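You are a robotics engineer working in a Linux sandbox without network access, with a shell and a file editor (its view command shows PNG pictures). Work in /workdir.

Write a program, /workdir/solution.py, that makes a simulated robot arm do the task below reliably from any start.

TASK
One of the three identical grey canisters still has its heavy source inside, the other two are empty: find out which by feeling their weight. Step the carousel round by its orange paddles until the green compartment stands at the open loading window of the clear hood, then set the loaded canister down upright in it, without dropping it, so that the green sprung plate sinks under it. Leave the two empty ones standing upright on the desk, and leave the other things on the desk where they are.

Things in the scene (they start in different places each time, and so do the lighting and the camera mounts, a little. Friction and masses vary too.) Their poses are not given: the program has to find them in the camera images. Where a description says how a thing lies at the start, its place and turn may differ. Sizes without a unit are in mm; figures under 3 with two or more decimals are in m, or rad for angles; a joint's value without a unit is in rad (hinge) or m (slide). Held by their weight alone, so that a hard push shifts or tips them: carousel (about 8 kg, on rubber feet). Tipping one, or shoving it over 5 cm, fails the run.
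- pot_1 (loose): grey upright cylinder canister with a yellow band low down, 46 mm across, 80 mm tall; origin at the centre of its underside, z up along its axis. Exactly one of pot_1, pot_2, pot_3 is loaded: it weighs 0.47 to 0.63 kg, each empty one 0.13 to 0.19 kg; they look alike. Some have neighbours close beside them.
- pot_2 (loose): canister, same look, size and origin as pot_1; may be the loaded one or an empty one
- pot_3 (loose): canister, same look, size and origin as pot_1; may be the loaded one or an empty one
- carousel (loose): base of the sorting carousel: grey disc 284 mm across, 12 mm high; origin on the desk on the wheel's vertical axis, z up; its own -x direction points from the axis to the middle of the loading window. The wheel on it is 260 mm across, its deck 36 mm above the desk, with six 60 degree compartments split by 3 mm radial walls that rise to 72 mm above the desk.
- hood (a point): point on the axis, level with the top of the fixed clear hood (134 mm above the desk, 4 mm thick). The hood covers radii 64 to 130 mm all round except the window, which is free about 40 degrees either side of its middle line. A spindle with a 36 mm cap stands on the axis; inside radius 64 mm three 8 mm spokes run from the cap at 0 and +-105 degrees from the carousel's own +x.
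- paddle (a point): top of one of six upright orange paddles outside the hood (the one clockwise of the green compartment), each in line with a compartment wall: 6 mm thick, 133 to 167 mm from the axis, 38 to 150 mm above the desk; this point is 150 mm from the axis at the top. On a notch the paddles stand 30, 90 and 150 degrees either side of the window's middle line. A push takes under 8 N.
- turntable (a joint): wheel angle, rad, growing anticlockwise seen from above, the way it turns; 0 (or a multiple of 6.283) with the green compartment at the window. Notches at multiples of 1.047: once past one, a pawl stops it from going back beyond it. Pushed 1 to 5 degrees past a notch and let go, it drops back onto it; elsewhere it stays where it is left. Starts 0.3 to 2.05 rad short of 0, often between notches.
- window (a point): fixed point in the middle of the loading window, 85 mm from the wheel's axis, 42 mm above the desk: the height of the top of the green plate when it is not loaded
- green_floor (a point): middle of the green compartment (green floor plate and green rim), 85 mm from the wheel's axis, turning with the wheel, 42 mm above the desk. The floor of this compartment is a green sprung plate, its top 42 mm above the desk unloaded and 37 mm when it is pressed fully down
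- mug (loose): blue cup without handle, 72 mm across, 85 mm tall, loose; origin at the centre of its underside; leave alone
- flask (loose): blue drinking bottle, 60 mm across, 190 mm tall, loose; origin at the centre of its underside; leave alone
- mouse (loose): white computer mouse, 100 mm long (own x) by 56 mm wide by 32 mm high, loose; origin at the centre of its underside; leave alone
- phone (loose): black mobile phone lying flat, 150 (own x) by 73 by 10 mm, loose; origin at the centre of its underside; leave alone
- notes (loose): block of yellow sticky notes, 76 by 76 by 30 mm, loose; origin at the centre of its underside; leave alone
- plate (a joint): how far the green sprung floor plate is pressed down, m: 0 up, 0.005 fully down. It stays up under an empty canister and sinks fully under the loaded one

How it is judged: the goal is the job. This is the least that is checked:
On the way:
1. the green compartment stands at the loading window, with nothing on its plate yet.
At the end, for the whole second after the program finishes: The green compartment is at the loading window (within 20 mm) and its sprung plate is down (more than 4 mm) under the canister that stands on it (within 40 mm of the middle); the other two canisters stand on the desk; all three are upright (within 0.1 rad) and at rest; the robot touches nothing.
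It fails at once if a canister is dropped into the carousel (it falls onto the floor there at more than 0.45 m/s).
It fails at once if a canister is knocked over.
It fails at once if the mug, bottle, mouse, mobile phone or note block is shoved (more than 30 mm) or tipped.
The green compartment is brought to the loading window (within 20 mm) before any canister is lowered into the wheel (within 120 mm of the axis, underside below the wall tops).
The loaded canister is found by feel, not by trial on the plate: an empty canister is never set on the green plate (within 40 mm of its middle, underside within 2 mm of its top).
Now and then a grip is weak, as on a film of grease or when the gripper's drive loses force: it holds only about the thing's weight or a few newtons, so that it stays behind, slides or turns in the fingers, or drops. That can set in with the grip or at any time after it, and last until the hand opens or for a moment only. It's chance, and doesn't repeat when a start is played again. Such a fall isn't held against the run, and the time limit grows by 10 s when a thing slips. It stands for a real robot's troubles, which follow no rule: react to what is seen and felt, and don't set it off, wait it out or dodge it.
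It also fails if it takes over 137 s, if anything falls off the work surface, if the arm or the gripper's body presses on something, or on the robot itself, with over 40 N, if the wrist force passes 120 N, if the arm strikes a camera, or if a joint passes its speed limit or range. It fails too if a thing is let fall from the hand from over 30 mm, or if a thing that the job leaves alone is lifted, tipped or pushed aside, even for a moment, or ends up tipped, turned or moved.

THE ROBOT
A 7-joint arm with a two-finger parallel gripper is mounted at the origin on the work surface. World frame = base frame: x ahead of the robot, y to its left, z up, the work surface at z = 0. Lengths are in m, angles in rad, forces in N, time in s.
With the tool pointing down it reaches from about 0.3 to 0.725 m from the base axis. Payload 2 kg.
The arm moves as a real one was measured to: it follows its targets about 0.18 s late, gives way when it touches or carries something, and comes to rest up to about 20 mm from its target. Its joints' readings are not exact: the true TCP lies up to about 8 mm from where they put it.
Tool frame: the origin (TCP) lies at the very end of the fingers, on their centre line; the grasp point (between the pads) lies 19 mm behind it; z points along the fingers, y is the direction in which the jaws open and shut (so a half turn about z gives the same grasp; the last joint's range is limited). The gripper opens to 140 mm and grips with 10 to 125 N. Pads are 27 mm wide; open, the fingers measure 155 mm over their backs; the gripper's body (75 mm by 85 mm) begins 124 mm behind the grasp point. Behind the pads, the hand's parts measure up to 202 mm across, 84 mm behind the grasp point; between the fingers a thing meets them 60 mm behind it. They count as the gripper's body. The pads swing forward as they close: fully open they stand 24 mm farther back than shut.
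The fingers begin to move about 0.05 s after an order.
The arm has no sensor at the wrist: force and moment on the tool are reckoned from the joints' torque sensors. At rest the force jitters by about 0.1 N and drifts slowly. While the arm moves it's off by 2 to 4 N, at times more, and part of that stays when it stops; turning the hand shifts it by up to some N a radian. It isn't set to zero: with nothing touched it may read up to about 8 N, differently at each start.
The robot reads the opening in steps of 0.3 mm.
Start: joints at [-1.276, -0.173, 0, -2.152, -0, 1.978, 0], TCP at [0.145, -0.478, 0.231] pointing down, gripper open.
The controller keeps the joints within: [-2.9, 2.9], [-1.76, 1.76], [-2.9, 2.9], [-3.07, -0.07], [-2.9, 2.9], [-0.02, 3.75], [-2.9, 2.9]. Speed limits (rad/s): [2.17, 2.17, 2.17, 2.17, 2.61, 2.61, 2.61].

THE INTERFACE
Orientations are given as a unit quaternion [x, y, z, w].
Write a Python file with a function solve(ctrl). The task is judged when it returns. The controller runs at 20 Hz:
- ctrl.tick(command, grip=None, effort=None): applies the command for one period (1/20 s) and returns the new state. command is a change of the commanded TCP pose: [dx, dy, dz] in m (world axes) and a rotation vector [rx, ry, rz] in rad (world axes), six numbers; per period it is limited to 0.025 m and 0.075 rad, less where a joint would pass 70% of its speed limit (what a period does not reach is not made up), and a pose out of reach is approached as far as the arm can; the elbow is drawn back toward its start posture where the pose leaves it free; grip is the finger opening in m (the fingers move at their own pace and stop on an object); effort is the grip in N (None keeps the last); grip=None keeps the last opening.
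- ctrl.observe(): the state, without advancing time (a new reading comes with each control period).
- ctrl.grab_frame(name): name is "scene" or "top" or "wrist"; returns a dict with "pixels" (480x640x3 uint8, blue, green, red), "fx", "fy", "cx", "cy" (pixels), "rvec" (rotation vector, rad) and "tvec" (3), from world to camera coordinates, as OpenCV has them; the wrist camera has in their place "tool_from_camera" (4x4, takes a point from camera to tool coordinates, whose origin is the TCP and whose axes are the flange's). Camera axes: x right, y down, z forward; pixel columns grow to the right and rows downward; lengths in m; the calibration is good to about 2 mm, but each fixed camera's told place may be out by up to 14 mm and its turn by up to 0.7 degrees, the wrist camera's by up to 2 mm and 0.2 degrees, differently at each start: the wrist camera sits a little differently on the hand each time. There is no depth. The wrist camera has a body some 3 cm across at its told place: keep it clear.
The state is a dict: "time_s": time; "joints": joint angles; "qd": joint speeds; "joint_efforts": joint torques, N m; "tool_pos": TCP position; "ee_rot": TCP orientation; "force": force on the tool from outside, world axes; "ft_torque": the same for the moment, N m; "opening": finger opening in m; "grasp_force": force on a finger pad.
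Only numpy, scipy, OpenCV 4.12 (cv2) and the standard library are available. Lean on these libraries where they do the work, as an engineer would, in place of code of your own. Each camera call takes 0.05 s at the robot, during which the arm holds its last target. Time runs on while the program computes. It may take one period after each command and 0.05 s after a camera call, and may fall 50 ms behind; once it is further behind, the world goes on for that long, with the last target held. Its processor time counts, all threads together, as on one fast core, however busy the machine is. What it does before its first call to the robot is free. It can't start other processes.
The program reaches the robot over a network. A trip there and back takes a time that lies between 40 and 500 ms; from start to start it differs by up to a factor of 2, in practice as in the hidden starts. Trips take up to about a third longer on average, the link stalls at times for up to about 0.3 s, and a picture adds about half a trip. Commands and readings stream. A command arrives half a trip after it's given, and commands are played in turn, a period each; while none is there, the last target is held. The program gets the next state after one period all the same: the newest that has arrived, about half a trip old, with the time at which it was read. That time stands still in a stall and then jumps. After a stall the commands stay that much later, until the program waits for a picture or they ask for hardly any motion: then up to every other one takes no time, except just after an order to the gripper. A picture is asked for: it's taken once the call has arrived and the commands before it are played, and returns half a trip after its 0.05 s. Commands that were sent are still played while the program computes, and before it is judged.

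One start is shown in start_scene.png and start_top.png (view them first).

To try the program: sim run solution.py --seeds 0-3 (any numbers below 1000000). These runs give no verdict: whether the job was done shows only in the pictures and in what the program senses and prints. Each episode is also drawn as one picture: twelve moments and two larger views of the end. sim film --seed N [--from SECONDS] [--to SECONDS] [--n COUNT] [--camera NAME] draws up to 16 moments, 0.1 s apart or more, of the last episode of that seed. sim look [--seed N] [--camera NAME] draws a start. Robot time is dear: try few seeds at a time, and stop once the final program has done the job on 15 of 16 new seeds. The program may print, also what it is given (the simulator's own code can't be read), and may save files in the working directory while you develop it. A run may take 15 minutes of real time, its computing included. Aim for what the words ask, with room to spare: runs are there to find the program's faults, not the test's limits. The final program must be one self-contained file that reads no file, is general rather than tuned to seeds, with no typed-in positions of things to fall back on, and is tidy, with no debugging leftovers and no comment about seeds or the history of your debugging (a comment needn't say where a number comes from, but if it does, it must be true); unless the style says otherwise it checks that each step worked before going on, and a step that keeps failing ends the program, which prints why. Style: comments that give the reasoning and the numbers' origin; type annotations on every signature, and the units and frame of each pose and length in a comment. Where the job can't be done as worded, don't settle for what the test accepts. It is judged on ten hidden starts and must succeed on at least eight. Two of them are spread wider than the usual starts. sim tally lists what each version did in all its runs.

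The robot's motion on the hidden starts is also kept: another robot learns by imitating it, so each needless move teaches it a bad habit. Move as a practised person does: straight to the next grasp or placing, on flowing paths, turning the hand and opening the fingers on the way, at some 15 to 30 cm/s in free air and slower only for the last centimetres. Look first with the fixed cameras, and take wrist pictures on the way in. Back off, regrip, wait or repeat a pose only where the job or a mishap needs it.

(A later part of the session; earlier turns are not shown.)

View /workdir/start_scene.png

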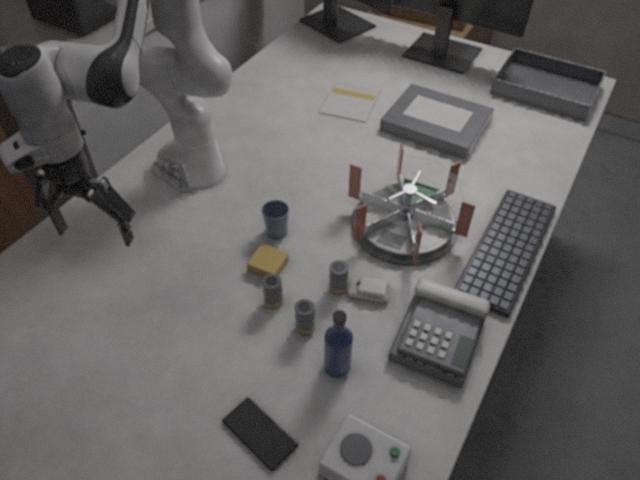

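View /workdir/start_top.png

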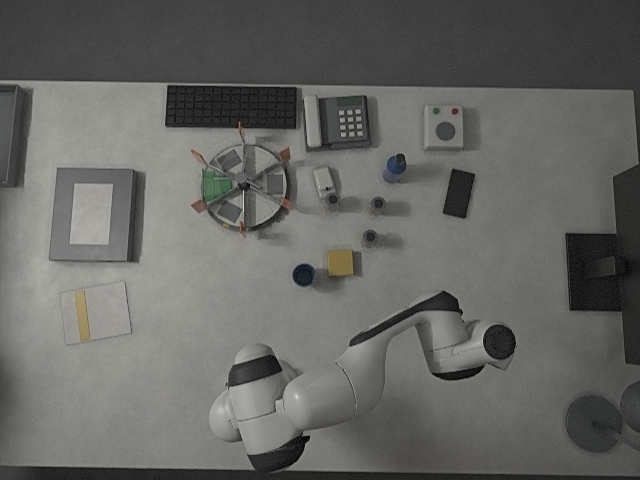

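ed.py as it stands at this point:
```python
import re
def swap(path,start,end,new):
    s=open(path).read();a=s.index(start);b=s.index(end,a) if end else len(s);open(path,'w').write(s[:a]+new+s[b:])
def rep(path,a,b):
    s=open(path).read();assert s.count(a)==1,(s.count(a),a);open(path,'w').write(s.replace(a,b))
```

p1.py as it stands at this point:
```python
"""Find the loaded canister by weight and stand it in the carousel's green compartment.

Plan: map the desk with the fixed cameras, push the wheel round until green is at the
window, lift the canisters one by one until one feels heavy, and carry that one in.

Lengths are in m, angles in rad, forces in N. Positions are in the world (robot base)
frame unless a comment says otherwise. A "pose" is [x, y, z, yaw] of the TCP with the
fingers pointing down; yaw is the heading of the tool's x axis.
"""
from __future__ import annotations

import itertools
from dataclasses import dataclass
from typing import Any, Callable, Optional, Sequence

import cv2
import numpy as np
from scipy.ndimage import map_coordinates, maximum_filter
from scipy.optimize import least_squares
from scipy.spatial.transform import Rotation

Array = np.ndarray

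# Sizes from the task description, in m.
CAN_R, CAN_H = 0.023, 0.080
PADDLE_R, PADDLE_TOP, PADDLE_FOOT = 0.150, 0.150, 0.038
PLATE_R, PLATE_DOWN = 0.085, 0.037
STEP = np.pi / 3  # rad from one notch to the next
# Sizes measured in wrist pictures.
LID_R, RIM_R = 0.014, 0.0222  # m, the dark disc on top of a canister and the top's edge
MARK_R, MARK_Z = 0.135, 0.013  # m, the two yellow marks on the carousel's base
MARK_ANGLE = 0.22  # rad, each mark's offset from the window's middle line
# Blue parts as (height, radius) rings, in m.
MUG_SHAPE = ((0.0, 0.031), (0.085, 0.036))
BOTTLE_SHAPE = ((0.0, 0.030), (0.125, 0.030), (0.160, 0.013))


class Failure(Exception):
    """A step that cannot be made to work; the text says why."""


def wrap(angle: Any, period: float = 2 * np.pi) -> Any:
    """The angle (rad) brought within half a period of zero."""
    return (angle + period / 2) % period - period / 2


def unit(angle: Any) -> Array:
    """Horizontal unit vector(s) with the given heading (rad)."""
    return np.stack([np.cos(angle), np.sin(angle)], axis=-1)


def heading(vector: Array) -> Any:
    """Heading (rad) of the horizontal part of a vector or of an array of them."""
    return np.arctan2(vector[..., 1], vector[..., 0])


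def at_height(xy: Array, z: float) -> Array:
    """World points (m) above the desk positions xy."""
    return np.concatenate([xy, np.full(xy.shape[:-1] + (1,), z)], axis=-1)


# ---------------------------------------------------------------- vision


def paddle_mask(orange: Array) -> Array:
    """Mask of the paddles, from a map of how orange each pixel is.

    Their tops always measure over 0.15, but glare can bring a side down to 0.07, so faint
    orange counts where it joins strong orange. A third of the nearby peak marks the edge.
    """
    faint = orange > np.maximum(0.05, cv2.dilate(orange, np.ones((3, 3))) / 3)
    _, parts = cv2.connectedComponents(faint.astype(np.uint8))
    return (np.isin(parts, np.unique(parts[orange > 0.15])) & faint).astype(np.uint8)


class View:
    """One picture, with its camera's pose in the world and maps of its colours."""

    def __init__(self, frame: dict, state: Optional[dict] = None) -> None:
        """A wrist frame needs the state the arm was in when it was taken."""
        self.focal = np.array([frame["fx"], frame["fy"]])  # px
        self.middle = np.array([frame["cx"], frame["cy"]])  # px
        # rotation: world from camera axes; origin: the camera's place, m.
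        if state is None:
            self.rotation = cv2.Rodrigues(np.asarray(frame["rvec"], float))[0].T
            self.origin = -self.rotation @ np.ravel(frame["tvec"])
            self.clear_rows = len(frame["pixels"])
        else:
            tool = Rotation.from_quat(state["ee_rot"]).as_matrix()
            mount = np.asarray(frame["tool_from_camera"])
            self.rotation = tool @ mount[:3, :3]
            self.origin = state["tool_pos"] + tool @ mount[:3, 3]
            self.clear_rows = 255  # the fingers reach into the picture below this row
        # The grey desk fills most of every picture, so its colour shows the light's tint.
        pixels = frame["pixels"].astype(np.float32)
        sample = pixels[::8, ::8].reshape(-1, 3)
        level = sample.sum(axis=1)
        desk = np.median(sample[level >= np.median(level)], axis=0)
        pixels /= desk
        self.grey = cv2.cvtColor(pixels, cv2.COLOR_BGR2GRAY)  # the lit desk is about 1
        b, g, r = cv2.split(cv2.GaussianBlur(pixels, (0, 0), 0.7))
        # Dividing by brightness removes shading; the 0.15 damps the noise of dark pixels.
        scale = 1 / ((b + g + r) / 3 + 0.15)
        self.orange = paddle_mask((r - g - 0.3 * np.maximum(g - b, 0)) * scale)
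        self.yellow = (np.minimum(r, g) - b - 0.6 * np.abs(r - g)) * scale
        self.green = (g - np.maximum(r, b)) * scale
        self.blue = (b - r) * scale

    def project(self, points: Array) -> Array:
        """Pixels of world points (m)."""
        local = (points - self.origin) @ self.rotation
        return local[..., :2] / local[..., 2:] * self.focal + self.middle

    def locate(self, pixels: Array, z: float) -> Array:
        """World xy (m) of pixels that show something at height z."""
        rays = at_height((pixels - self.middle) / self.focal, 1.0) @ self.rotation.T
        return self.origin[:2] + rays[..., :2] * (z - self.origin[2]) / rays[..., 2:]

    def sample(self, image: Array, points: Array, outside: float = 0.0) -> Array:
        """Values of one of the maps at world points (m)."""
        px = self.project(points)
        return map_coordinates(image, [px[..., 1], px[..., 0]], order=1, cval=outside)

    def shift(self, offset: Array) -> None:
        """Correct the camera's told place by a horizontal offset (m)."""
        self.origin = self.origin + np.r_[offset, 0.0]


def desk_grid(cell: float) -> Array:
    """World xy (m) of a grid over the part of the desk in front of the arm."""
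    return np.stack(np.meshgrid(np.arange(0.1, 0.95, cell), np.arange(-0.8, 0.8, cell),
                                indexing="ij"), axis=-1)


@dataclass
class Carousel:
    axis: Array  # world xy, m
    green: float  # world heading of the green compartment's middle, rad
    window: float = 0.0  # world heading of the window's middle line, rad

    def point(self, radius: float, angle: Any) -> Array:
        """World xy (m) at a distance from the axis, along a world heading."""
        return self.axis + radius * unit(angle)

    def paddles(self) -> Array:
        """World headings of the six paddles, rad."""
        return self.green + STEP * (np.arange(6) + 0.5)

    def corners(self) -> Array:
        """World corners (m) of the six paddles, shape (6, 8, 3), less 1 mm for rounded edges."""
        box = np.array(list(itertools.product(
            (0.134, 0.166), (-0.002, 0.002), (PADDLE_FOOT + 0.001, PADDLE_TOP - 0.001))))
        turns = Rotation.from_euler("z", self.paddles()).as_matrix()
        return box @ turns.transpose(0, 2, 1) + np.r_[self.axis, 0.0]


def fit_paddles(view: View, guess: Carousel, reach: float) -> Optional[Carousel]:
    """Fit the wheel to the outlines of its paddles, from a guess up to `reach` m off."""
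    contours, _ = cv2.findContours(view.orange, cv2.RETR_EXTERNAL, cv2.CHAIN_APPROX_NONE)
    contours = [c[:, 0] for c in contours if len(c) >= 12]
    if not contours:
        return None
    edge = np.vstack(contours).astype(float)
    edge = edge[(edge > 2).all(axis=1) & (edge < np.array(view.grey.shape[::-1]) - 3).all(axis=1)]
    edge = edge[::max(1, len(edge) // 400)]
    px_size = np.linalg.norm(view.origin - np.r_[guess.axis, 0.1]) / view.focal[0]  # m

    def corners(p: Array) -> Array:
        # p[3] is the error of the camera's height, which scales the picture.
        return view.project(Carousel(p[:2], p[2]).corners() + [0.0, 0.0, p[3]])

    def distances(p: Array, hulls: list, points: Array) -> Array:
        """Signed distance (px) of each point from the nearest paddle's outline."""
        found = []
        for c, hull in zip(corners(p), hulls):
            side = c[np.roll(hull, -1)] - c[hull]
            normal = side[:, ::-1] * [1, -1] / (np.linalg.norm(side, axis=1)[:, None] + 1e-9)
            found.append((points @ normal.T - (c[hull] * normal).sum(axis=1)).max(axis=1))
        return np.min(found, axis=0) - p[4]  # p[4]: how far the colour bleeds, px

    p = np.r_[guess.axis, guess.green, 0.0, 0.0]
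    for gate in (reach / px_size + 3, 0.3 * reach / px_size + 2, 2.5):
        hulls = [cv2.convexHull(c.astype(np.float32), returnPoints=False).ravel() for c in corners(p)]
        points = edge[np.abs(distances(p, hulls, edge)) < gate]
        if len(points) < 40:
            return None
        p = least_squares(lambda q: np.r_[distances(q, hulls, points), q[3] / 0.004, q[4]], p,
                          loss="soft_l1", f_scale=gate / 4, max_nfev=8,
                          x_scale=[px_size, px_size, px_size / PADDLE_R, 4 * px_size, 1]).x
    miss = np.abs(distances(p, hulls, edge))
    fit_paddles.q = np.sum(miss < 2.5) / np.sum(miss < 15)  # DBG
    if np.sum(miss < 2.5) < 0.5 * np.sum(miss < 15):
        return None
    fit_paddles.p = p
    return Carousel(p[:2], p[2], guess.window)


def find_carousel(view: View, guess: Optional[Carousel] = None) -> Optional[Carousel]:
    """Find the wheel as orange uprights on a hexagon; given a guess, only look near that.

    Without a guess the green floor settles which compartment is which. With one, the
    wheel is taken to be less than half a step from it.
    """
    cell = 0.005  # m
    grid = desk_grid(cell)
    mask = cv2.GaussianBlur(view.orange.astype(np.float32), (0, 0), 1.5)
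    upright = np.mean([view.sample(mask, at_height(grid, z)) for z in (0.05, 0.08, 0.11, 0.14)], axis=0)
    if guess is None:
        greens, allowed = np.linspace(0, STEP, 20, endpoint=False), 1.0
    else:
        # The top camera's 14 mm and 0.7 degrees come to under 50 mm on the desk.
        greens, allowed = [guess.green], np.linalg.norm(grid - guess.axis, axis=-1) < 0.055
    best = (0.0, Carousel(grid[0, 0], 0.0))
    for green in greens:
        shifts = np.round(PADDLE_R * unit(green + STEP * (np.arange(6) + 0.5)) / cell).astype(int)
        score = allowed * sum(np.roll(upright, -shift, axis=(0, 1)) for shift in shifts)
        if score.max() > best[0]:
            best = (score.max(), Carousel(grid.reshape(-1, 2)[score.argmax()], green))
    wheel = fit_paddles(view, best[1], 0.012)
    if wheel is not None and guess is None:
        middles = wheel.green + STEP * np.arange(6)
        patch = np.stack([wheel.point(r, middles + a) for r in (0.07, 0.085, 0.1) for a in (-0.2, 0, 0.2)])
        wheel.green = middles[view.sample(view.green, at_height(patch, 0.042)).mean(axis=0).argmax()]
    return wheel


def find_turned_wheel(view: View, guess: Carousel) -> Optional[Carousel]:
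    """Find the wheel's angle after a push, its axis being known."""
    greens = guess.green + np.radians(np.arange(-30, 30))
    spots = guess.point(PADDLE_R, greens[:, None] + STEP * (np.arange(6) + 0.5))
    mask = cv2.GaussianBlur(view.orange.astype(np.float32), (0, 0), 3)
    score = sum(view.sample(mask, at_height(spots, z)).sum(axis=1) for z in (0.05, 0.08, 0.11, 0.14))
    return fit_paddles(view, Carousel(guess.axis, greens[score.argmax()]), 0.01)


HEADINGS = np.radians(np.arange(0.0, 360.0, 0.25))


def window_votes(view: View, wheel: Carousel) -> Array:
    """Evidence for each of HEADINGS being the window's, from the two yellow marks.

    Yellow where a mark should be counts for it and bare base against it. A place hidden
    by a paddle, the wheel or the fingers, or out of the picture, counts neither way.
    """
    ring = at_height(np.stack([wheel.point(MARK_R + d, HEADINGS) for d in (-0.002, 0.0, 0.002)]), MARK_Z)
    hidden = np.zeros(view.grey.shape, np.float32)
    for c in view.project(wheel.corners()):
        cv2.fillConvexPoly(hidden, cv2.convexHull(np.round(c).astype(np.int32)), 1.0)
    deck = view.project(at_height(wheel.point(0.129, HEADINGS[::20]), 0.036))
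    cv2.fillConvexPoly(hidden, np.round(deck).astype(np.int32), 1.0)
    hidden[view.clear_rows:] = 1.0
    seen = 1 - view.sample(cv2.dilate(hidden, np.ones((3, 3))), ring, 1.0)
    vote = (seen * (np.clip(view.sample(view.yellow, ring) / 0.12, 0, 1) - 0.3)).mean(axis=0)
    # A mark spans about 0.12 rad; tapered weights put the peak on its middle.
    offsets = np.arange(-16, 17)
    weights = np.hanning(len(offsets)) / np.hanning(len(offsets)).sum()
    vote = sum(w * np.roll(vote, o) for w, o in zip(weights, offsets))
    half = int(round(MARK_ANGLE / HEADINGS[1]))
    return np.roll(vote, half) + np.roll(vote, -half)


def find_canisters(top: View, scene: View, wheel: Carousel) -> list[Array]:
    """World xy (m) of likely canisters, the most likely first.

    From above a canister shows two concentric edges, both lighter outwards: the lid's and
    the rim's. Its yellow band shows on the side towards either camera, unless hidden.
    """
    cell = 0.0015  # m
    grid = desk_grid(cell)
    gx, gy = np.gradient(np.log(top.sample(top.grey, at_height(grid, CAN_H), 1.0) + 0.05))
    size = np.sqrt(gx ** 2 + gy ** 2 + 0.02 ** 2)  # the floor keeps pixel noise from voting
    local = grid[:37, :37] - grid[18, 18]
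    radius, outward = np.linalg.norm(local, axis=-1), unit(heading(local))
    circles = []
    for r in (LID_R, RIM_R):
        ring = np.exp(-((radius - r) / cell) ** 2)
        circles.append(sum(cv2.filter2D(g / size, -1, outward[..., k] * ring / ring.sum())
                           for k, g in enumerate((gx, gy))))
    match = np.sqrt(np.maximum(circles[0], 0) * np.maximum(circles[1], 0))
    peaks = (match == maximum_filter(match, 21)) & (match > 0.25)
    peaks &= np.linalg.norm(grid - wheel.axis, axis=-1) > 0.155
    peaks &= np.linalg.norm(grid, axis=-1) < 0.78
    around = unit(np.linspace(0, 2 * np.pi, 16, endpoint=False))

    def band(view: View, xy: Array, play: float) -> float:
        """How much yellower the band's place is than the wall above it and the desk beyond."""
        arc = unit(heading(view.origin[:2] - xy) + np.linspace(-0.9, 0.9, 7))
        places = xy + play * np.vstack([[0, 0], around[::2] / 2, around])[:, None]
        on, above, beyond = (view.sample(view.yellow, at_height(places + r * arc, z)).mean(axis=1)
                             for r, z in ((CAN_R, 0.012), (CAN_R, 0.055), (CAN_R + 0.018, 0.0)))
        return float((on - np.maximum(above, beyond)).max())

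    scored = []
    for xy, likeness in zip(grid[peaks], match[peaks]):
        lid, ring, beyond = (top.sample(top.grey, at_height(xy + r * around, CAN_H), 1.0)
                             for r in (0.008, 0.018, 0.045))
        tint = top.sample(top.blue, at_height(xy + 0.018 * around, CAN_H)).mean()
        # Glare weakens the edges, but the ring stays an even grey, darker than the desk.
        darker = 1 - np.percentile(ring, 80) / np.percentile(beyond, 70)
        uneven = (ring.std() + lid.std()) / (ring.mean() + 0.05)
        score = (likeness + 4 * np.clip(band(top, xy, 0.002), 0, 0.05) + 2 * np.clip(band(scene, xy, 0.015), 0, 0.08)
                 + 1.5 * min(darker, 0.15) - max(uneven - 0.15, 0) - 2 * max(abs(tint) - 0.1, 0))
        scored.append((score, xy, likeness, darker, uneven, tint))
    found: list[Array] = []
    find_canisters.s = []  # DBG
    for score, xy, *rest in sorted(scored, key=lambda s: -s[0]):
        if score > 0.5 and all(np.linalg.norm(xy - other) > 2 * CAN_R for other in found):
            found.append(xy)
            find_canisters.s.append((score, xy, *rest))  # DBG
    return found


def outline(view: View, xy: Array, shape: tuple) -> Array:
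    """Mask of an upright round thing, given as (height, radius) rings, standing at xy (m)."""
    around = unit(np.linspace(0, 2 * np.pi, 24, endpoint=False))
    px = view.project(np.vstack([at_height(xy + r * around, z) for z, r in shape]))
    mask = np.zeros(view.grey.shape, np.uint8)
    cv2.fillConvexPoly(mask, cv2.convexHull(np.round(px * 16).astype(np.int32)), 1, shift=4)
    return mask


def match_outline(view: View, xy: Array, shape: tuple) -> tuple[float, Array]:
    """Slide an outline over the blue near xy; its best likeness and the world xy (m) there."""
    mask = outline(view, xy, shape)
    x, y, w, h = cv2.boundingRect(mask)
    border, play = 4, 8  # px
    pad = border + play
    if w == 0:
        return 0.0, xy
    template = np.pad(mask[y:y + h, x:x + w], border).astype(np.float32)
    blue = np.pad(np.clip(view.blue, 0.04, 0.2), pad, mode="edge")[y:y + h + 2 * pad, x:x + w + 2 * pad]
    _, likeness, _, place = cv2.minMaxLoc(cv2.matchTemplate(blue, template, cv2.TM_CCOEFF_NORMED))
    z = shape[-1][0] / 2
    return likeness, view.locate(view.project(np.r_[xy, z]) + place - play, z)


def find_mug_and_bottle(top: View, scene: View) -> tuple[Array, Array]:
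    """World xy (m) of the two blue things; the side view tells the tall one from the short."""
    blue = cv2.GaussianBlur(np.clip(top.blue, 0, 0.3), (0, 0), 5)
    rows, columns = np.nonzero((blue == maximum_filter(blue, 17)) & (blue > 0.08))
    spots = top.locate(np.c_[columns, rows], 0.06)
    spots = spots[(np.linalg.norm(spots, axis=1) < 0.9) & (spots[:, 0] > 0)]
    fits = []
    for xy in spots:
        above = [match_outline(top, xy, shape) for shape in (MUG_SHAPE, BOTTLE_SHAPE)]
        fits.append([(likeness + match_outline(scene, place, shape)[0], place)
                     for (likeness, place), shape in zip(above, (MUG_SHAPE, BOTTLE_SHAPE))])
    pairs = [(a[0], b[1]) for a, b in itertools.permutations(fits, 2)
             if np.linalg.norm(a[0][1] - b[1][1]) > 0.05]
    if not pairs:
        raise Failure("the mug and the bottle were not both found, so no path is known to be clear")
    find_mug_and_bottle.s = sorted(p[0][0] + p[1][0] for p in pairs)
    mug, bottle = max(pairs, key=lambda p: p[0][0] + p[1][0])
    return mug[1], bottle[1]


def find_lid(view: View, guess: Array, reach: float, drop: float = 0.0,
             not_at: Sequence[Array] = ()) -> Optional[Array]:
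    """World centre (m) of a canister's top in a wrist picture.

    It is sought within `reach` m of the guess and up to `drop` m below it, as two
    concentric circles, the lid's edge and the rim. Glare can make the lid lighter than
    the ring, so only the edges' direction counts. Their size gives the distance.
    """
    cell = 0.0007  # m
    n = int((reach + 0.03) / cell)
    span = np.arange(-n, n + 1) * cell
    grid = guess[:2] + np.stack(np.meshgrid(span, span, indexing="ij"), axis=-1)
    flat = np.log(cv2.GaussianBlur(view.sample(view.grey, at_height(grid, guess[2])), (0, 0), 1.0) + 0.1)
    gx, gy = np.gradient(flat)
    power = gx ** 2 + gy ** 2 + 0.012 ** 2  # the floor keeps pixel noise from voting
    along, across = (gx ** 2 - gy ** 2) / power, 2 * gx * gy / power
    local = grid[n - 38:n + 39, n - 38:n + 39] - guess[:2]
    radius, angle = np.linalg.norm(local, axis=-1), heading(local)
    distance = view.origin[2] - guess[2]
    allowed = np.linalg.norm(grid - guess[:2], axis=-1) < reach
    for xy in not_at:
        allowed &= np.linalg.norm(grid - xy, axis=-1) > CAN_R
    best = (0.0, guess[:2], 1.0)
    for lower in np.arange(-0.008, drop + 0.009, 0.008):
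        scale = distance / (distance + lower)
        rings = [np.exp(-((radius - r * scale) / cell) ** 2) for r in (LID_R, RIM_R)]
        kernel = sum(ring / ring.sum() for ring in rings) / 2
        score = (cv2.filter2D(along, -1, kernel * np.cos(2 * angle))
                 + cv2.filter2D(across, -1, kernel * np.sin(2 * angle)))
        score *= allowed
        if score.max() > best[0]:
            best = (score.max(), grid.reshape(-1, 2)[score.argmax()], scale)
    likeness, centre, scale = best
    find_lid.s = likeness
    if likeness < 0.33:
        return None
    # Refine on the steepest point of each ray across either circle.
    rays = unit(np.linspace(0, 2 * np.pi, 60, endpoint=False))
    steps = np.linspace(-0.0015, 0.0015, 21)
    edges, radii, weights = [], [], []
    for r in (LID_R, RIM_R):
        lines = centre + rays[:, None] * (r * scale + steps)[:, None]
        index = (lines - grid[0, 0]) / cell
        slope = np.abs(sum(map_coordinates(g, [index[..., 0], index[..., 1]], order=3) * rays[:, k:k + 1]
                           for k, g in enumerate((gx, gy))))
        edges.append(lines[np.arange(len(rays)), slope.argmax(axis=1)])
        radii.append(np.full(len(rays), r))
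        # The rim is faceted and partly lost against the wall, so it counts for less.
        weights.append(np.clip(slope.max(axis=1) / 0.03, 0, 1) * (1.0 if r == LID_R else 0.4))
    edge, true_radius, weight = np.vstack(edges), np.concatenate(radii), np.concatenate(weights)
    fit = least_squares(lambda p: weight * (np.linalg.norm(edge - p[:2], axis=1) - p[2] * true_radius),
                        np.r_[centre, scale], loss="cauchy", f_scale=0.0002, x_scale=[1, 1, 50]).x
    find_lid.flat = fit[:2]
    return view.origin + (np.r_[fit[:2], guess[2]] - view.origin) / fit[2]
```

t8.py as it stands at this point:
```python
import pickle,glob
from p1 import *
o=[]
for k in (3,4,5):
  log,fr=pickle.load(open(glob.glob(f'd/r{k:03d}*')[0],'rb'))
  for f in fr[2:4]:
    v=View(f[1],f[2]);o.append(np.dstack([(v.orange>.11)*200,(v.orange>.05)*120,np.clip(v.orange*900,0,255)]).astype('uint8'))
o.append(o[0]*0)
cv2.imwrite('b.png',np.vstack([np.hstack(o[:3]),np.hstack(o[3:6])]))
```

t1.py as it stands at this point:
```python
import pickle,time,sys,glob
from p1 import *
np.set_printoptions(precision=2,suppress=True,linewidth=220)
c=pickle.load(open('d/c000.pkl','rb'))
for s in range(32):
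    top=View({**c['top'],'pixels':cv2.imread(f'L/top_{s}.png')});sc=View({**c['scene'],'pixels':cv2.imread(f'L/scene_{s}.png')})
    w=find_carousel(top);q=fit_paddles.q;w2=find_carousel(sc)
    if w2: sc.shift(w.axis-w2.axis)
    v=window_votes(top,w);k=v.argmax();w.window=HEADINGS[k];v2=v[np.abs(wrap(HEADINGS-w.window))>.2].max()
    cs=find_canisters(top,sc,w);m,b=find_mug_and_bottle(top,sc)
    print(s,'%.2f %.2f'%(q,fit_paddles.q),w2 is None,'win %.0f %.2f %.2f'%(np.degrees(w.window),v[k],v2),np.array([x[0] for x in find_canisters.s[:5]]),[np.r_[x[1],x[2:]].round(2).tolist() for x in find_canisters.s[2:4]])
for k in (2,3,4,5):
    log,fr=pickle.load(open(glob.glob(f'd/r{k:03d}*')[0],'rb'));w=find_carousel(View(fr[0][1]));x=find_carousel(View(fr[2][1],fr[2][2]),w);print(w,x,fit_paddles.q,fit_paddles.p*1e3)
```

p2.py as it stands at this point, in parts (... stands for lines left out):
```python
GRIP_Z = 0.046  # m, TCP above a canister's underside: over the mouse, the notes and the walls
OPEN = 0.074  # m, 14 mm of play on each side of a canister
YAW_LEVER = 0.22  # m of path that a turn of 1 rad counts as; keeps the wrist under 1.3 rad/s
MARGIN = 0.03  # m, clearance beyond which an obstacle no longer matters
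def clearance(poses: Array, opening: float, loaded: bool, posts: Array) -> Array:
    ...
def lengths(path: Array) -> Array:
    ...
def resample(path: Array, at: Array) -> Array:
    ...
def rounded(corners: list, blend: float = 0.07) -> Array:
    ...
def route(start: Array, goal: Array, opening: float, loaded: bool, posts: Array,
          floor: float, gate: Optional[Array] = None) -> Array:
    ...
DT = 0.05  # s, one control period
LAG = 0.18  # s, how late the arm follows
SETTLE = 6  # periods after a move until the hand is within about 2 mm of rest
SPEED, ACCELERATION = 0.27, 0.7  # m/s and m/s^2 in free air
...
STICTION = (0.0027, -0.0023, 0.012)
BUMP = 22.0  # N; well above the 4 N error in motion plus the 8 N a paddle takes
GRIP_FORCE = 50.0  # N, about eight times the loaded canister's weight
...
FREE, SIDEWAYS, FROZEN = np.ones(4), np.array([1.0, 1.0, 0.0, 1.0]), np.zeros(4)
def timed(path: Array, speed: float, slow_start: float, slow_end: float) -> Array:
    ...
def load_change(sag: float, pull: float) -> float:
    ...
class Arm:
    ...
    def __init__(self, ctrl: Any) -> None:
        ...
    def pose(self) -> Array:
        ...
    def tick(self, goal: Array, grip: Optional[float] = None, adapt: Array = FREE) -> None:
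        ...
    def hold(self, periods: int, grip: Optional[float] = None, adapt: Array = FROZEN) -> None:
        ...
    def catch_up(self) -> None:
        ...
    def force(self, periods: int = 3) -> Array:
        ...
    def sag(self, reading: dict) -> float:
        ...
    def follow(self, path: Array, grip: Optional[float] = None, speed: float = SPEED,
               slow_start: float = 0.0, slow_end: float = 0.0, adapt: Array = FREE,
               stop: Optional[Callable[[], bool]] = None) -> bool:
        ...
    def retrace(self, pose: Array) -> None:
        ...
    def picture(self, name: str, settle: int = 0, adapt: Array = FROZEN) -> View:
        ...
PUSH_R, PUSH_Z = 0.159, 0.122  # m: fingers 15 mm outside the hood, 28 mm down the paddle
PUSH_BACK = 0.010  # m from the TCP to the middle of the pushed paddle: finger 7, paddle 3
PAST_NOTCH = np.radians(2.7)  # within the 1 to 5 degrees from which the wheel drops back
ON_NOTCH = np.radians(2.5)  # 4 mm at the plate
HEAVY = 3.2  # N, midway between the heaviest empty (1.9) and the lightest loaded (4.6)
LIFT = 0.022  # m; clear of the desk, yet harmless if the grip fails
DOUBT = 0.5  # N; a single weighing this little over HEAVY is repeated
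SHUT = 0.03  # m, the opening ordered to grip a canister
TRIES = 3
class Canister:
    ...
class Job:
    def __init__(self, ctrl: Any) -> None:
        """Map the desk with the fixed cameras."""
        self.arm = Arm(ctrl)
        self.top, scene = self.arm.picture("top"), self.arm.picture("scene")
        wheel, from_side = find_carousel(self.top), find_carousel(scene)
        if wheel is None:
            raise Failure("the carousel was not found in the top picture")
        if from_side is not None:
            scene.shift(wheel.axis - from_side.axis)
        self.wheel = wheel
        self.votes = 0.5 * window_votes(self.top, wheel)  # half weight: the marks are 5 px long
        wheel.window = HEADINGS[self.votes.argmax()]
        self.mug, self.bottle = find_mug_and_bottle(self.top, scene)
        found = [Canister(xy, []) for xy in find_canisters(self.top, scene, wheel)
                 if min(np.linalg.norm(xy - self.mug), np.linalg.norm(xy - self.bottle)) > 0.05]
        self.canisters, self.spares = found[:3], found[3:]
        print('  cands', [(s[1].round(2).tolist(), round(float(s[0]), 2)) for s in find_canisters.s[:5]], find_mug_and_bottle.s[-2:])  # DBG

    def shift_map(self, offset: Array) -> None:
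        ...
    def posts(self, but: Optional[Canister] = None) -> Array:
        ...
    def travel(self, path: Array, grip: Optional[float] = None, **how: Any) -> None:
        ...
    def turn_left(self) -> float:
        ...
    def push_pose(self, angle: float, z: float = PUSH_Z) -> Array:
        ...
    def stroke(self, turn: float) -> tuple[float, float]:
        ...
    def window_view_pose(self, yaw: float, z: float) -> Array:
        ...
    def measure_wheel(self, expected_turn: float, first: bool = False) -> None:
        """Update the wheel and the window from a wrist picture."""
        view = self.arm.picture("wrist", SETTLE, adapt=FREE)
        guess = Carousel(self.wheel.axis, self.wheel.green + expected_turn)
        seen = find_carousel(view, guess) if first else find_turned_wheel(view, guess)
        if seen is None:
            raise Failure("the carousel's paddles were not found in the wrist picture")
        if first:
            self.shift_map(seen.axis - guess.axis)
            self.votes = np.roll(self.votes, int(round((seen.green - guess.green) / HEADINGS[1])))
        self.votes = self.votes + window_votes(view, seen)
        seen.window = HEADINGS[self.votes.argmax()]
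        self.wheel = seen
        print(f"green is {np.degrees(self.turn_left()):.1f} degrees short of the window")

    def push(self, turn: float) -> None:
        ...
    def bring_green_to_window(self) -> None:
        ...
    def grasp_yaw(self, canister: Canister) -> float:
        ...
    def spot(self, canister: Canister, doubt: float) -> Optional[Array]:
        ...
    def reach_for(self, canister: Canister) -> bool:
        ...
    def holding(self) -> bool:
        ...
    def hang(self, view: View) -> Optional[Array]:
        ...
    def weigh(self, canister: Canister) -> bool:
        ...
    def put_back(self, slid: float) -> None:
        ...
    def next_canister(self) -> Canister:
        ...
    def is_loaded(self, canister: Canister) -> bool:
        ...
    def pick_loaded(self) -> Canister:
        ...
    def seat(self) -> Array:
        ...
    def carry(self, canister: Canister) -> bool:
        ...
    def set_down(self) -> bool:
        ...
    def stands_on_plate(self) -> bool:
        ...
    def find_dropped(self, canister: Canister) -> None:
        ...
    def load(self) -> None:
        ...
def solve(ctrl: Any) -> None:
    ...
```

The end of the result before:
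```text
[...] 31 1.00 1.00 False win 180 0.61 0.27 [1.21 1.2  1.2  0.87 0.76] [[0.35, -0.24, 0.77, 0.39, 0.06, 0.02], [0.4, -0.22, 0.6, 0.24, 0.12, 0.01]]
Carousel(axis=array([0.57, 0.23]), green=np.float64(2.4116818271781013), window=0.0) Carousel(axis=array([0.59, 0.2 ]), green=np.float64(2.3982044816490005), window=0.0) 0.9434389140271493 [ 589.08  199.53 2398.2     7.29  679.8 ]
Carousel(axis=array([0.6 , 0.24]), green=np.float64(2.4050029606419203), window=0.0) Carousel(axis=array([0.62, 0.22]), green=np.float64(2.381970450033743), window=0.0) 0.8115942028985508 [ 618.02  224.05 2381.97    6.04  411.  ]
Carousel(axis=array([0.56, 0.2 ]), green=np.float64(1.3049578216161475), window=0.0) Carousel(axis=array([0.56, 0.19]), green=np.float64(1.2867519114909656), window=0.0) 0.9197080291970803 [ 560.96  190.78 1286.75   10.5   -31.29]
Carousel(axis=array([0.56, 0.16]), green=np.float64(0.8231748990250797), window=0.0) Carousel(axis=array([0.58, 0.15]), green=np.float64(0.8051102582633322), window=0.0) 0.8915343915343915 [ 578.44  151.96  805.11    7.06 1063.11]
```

```bash
cd /workdir; cat > t8.py <<'E'
import pickle,glob,sys
import numpy as np
np.set_printoptions(precision=1,suppress=True,linewidth=220)
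src=open('p1.py').read()
for pr in ('0.004','0.0002'):
  G={'__name__':'__main__'};exec(src.replace('q[3] / 0.004','q[3] / '+pr),G);globals().update({k:v for k,v in G.items() if k[0]!='_'})
  for k in (2,4,5):
    log,fr=pickle.load(open(glob.glob(f'd/r{k:03d}*')[0],'rb'));w=find_carousel(View(fr[0][1]));print(pr,k,'top',np.degrees(w.green-HEADINGS[window_votes(View(fr[0][1]),w).argmax()]))
    v=View(fr[2][1],fr[2][2]);x=find_carousel(v,w);vv=window_votes(v,x);W=HEADINGS[vv.argmax()];print('  ',x.axis*1e3,np.degrees([x.green-W,W]),fit_paddles.p[3:]*[1e3,1],round(vv.max(),2))
    for f in [fr[3]]+(fr[-2:] if k>2 else []):
        v=View(f[1],f[2]);y=find_turned_wheel(v,Carousel(x.axis,W));vv=window_votes(v,y);print('  ',y.axis*1e3,np.degrees([y.green,HEADINGS[vv.argmax()]]),fit_paddles.p[3:]*[1e3,1],round(vv.max(),2),round(fit_paddles.q,2))
c=pickle.load(open('d/c000.pkl','rb'));np.set_printoptions(precision=2)
for s in (9,28,21):
    top=View({**c['top'],'pixels':cv2.imread(f'L/top_{s}.png')});w=find_carousel(top)
    print(top.sample(top.yellow,at_height(w.point(.135,np.radians(np.arange(140,250,2.5))),.013)))
E
python3 t8.py
```

```text
0.004 2 top -87.57080977429601
   [589.1 199.5] [-86.1 223.5] [7.3 0.7] 1.32
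   [588.2 202. ] [223.6 223.8] [4.7 1.2] 1.16 0.91
0.004 4 top -88.23142437880901
   [561.  190.8] [-86.8 160.5] [10.5 -0. ] 1.35
   [562.5 193. ] [161.4 161.8] [1.8 1.3] 1.4 0.89
   [561.4 194.1] [161.2 161.8] [3.9 0.6] 1.27 0.89
   [562.2 194.5] [161.3 161.5] [3.4 0.8] 1.33 0.94
0.004 5 top -120.58555248475524
   [578.4 152. ] [-119.9  166. ] [7.1 1.1] 1.4
   [580.  153.4] [165.9   0. ] [6.3 1. ] 0.0 0.85
   [577.2 153.6] [166.1 165.8] [2.8 0.9] 1.22 0.98
   [578.1 154.5] [166.2 165.8] [3.9 1. ] 1.39 0.99
0.0002 2 top -87.57134730478188
   [589.2 199.6] [-85.8 223.2] [6.4 0.7] 1.32
   [588.2 202. ] [223.6 223.8] [4.5 1.3] 1.15 0.92
0.0002 4 top -88.48203052152259
   [561.1 190.7] [-86.8 160.5] [ 9.4 -0. ] 1.39
   [562.6 193. ] [161.4 161.8] [1.7 1.4] 1.4 0.88
   [561.4 194.1] [161.3 161.8] [3.8 0.6] 1.27 0.89
   [562.3 194.5] [161.3 161.5] [3.2 0.9] 1.32 0.94
0.0002 5 top -120.33600458586865
   [578.5 152. ] [-119.9  166. ] [6.5 1.1] 1.4
   [580.1 153.5] [165.9   0. ] [6.1 1.1] 0.0 0.86
   [577.3 153.6] [166.1 165.8] [2.7 0.9] 1.22 0.98
   [578.1 154.5] [166.2 165.8] [3.8 1. ] 1.39 0.99
[-0.13 -0.15 -0.14 -0.14 -0.13 -0.12 -0.11 -0.1  -0.1  -0.1  -0.1  -0.1  -0.11 -0.11 -0.11 -0.12 -0.11 -0.01  0.06 -0.    0.    0.06  0.1   0.1   0.09  0.05 -0.02 -0.03 -0.03 -0.04 -0.01  0.04  0.08  0.09  0.07  0.03
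 -0.03 -0.05 -0.05 -0.05 -0.04 -0.04 -0.05 -0.04]
[-0.15 -0.16 -0.15 -0.14 -0.12 -0.12 -0.12 -0.12 -0.11 -0.1  -0.1  -0.1  -0.11 -0.12 -0.12  0.04  0.07 -0.04 -0.07 -0.05  0.01  0.09  0.09  0.06  0.03 -0.01 -0.01 -0.02 -0.01  0.02  0.06  0.08  0.09  0.05  0.03 -0.01
 -0.03 -0.05 -0.05 -0.06 -0.06 -0.06 -0.04 -0.04]
[ 0.   -0.   -0.02 -0.02 -0.01  0.03  0.06  0.07  0.06  0.03  0.01 -0.02 -0.02 -0.01 -0.    0.03  0.06  0.07  0.06  0.04  0.01 -0.02 -0.04 -0.04 -0.03 -0.02 -0.01 -0.02 -0.03 -0.02 -0.02 -0.03 -0.03 -0.03 -0.03 -0.03
 -0.03 -0.03 -0.03 -0.03 -0.03 -0.03 -0.03 -0.04]
```

```bash
cd /workdir; cat > e6.py <<'E'
from ed import *
f='p1.py'
rep(f,"import map_coordinates,","import grey_opening, map_coordinates,")
swap(f,"    vote = (seen *","    # A mark spans",'''    yellow = np.maximum(view.sample(view.yellow, ring), -0.04)
    yellow -= grey_opening(yellow, (1, 72), mode="wrap")  # keeps only spots under 18 degrees long
    vote = (seen * (np.clip(yellow / 0.12, 0, 1) - 0.3)).mean(axis=0)
''')
f='p2.py'
rep(f,"        wheel.window = HEADINGS[self.votes.argmax()]\n        self.mug",'''        # The wheel starts 0.3 to 2.05 rad short; allow 0.2 rad more either way.
        self.votes -= np.clip(np.abs(wrap(HEADINGS - wheel.green - 1.175)) - 1.075, 0, 0.5)
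        wheel.window = HEADINGS[self.votes.argmax()]
        self.mug''')
rep(f,'''        print(f"green is''','''        print("  votes", self.votes.max(), self.votes[np.abs(wrap(HEADINGS - seen.window)) > 0.2].max(), fit_paddles.q)  # DBG
        print(f"green is''')
E
python3 e6.py; python3 t1.py | cut -c1-48 | awk 'NR<=32' | paste - - ; cat p1.py p2.py wrap.py > dev.py; sim run dev.py --seeds 14,9,27,0
```

```text
0 1.00 1.00 False win 160 0.70 0.40 [1.42 1.25 1	1 1.00 0.98 False win 227 1.39 0.40 [1.37 1.37 1
2 1.00 0.99 False win 174 1.27 0.58 [1.25 1.08 1	3 1.00 0.94 False win 187 1.39 0.68 [1.09 0.97 0
4 1.00 1.00 False win 190 1.40 0.70 [1.42 1.39 1	5 0.99 0.99 False win 195 1.39 0.69 [1.37 1.24 1
6 1.00 0.99 False win 186 0.96 0.45 [1.25 1.24 1	7 1.00 0.99 False win 161 0.68 0.39 [1.22 1.09 0
8 1.00 1.00 False win 219 1.26 0.41 [1.29 1.29 1	9 1.00 0.97 False win 210 0.40 0.07 [1.3  1.25 0
10 1.00 1.00 False win 158 1.19 0.55 [1.38 1.23 	11 1.00 1.00 False win 152 1.13 0.67 [1.47 1.39 
12 1.00 0.99 False win 184 1.39 0.47 [1.27 1.23 	13 1.00 0.99 False win 214 1.23 0.57 [1.34 1.27 
14 1.00 1.00 False win 201 1.37 0.67 [1.05 1.04 	15 1.00 1.00 False win 151 0.89 0.34 [1.03 1.03 
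16 1.00 1.00 False win 194 1.32 0.67 [1.25 1.11 	17 1.00 1.00 False win 193 1.39 0.69 [1.37 1.34 
18 1.00 1.00 False win 190 1.40 0.48 [1.31 1.17 	19 1.00 1.00 False win 162 0.68 0.39 [1.24 1.14 
20 1.00 1.00 False win 168 1.03 0.39 [1.36 1.27 	21 1.00 0.99 False win 170 0.60 0.30 [1.07 1.03 
22 1.00 0.99 False win 213 1.38 0.62 [1.28 1.2  	23 1.00 1.00 False win 225 0.77 0.53 [1.   0.99 
24 1.00 1.00 False win 184 1.33 0.64 [1.25 1.14 	25 1.00 1.00 False win 170 1.14 0.47 [1.   0.88 
26 1.00 1.00 False win 202 0.93 0.42 [1.39 1.35 	27 1.00 0.98 False win 209 1.33 0.48 [1.17 1.12 
28 0.98 0.97 False win 207 0.69 0.09 [1.15 0.97 	29 1.00 0.97 False win 205 0.95 0.43 [1.21 1.04 
30 1.00 1.00 False win 197 0.70 0.46 [1.18 1.15 	31 1.00 1.00 False win 178 0.84 0.40 [1.21 1.2  
seed 14: ran (43.11 s, 0.55 s of it while the program computed)
  peaks (forces smoothed over 0.04 s; joint_speed as a share of its limit): {'wrist_N': 11.91, 'joint_speed': 0.37}
  printed:
      cands [([0.56, -0.19], 1.06), ([0.66, -0.25], 1.03), ([0.58, -0.33], 0.79), ([0.51, -0.29], 0.74), ([0.5, -0.16], 0.66)] [3.029473125934601, 3.1516451835632324]
      votes 2.0357989424088863 0.9603010854321223 0.8179611650485437
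    green is 65.3 degrees short of the window
      votes 3.4061986890589298 1.6207734730818788 0.9556737588652482
    green is -0.3 degrees short of the window
      spot [ 0.5723 -0.2092] [ 0.5675 -0.2053  0.0863] 0.8731714 14.916979506552678 [0.0447]
      lift r 0.60 sag 2.7 pull 1.9 [-0.0086 -0.0013 -0.0395] 0.7076951 49.552869979524985 0.043625000000000004 [ 0.0041 -0.0019 -0.001 ] [ 0.0044  0.0039 -0.0038]
    this canister weighs 1.6 N
      spot [ 0.671 -0.27 ] [ 0.6665 -0.273   0.0857] 0.92100346 38.08310202670903 [0.0296]
      lift r 0.72 sag 2.8 pull 1.5 [-0.0014  0.     -0.0444] 0.7413888 50.54710327347294 0.043625000000000004 [-0.0017  0.0006  0.0018] [ 0.0008 -0.0003 -0.001 ]
    this canister weighs 1.6 N
      spot [ 0.5855 -0.349 ] None 0.20351624 9.200175538112358 [-0.0042]
    no canister here after all
      spot [ 0.521 -0.313] [ 0.5193 -0.314   0.0889] 0.82023907 -20.998160220223063 [0.0294]
      lift r 0.61 sag 9.9 pull 6.6 [ 0.0026  0.0001 -0.0417] 0.7701907 50.22623316423051 0.043625000000000004 [-0.0054  0.0012  0.0016] [-0.002   0.0037 -0.0083]
    this canister weighs 5.8 N
      over [ 0.0035  0.0018 -0.0457] [0.0009 0.0043] -0.31880946356210804 50.20165265566902
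      down 7.983561726277131 8.826111174599665 [0.0012 0.0001 0.0026]
      end [ 0.001  -0.0007  0.0009] 0.8014431
    the loaded canister stands on the green plate
    d/r011_14827_128015.pkl
seed 9: ran (34.73 s, 0.68 s of it while the program computed)
  peaks (forces smoothed over 0.04 s; joint_speed as a share of its limit): {'wrist_N': 10.73, 'joint_speed': 0.36}
  printed:
      cands [([0.56, -0.44], 1.3), ([0.54, -0.32], 1.28), ([0.45, -0.05], 1.0), ([0.56, -0.38], 0.66), ([0.58, 0.43], 0.65)] [3.152223587036133, 3.3145945072174072]
      votes 1.700121492890335 0.500789305591496 0.937984496124031
    green is 46.9 degrees short of the window
      votes 3.0947988656386687 1.194251456080894 0.9380378657487092
    green is 1.0 degrees short of the window
      spot [ 0.438  -0.0643] [ 0.439  -0.058   0.0795] 0.7916232 56.642554040483915 [0.0747]
      lift r 0.44 sag 3.3 pull -0.2 [ 0.0011  0.0036 -0.0464] 0.79294753 49.73475391685497 0.043974000000000006 [-0.0034 -0.0031  0.0005] [-0.0022 -0.0026 -0.0029]
    this canister weighs 1.5 N
      spot [ 0.5304 -0.3206] [ 0.5306 -0.3247  0.0826] 0.9107083 58.85062739585672 [0.0463]
      lift r 0.62 sag 9.7 pull 3.8 [-0.0019 -0.0018 -0.0453] 0.8421593 50.07595065190799 0.043974000000000006 [ 0.0032 -0.0003  0.0005] [ 0.002   0.0042 -0.0093]
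    this canister weighs 5.2 N
      over [-0.0013 -0.0004 -0.0466] [0.0017 0.0034] 0.4924790861145366 50.04961251792338
      down 6.6707743180538746 7.625807779963886 [0.0022 0.0004 0.0003]
      end [ 0.0005 -0.0012 -0.002 ] 0.82908285
    the loaded canister stands on the green plate
    d/r010_14831_103102.pkl
seed 27: ran (24.91 s, 0.51 s of it while the program computed)
  peaks (forces smoothed over 0.04 s; joint_speed as a share of its limit): {'wrist_N': 9.83, 'joint_speed': 0.34}
  printed:
      cands [([0.45, -0.11], 1.11), ([0.49, -0.29], 1.1), ([0.62, -0.15], 0.77), ([0.57, -0.39], 0.71), ([0.33, -0.3], 0.65)] [3.0527645349502563, 3.2717790603637695]
      votes 1.644721413664232 0.6287777662278669 0.9654731457800512
    green is 24.2 degrees short of the window
      votes 3.0406683298663273 1.0912799933974697 0.8706896551724138
    green is 0.0 degrees short of the window
      spot [ 0.4526 -0.1021] [ 0.453  -0.0966  0.0796] 0.9006094 37.28687177436395 [0.0376]
      lift r 0.46 sag 10.7 pull 5.7 [ 0.0002  0.0021 -0.0426] 0.7257879 50.01895955603686 0.043974000000000006 [-0.0012 -0.0028 -0.0028] [-0.0047 -0.0009 -0.0135]
    this canister weighs 6.0 N
      over [ 0.0006  0.0015 -0.0427] [0.0017 0.0019] -0.29118021957271345 50.01129853539169
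      down 7.340028341492494 8.011195206281116 [0.0023 0.0003 0.0016]
      end [ 0.0017 -0.0001 -0.0014] 0.8555048
    the loaded canister stands on the green plate
    d/r008_14833_127172.pkl
seed 0: ran (36.39 s, 0.91 s of it while the program computed)
  peaks (forces smoothed over 0.04 s; joint_speed as a share of its limit): {'wrist_N': 9.45, 'joint_speed': 0.33}
  printed:
      cands [([0.55, -0.38], 1.39), ([0.6, -0.14], 1.26), ([0.6, -0.27], 1.24), ([0.64, 0.43], 0.66), ([0.61, -0.32], 0.66)] [3.065898597240448, 3.225380063056946]
      votes 1.7428157875680768 0.6976638839717128 0.9663978494623656
    green is 37.3 degrees short of the window
      votes 2.8480328367353334 1.3609835982146161 0.8537005163511188
    green is 1.9 degrees short of the window
      spot [ 0.5948 -0.1465] [ 0.5967 -0.1428  0.0814] 0.87900984 -23.837753087970295 [0.0372]
      lift r 0.61 sag 3.1 pull 1.0 [-0.002   0.0013 -0.0447] 0.78366107 49.87781246745726 0.043625000000000004 [ 0.0017 -0.0002  0.0001] [ 0.0023  0.0037 -0.0031]
    this canister weighs 1.6 N
      spot [ 0.5984 -0.2706] [ 0.6002 -0.2712  0.084 ] 0.89916384 -49.33399777481322 [0.0294]
      lift r 0.66 sag 10.5 pull 4.4 [-0.0046  0.0066 -0.0416] 0.7763189 50.245280688413914 0.043625000000000004 [ 0.0057 -0.0024 -0.0019] [ 0.0041  0.0014 -0.0124]
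    this canister weighs 5.7 N
      over [-0.0061  0.003  -0.0446] [-0.0005 -0.0012] 2.237621128263293 50.251866951912234
      down 6.837976672011401 9.947771045617596 [-0.0022  0.002  -0.0004]
      end [-0.0021 -0.001  -0.0031] 0.748981
    the loaded canister stands on the green plate
    d/r009_14832_121096.pkl
seed 0 drawn, picture: /workdir/pics/film_12_0.png
seed 9 drawn, picture: /workdir/pics/film_12_9.png
seed 14 drawn, picture: /workdir/pics/film_12_14.png
seed 27 drawn, picture: /workdir/pics/film_12_27.png
4 run
```

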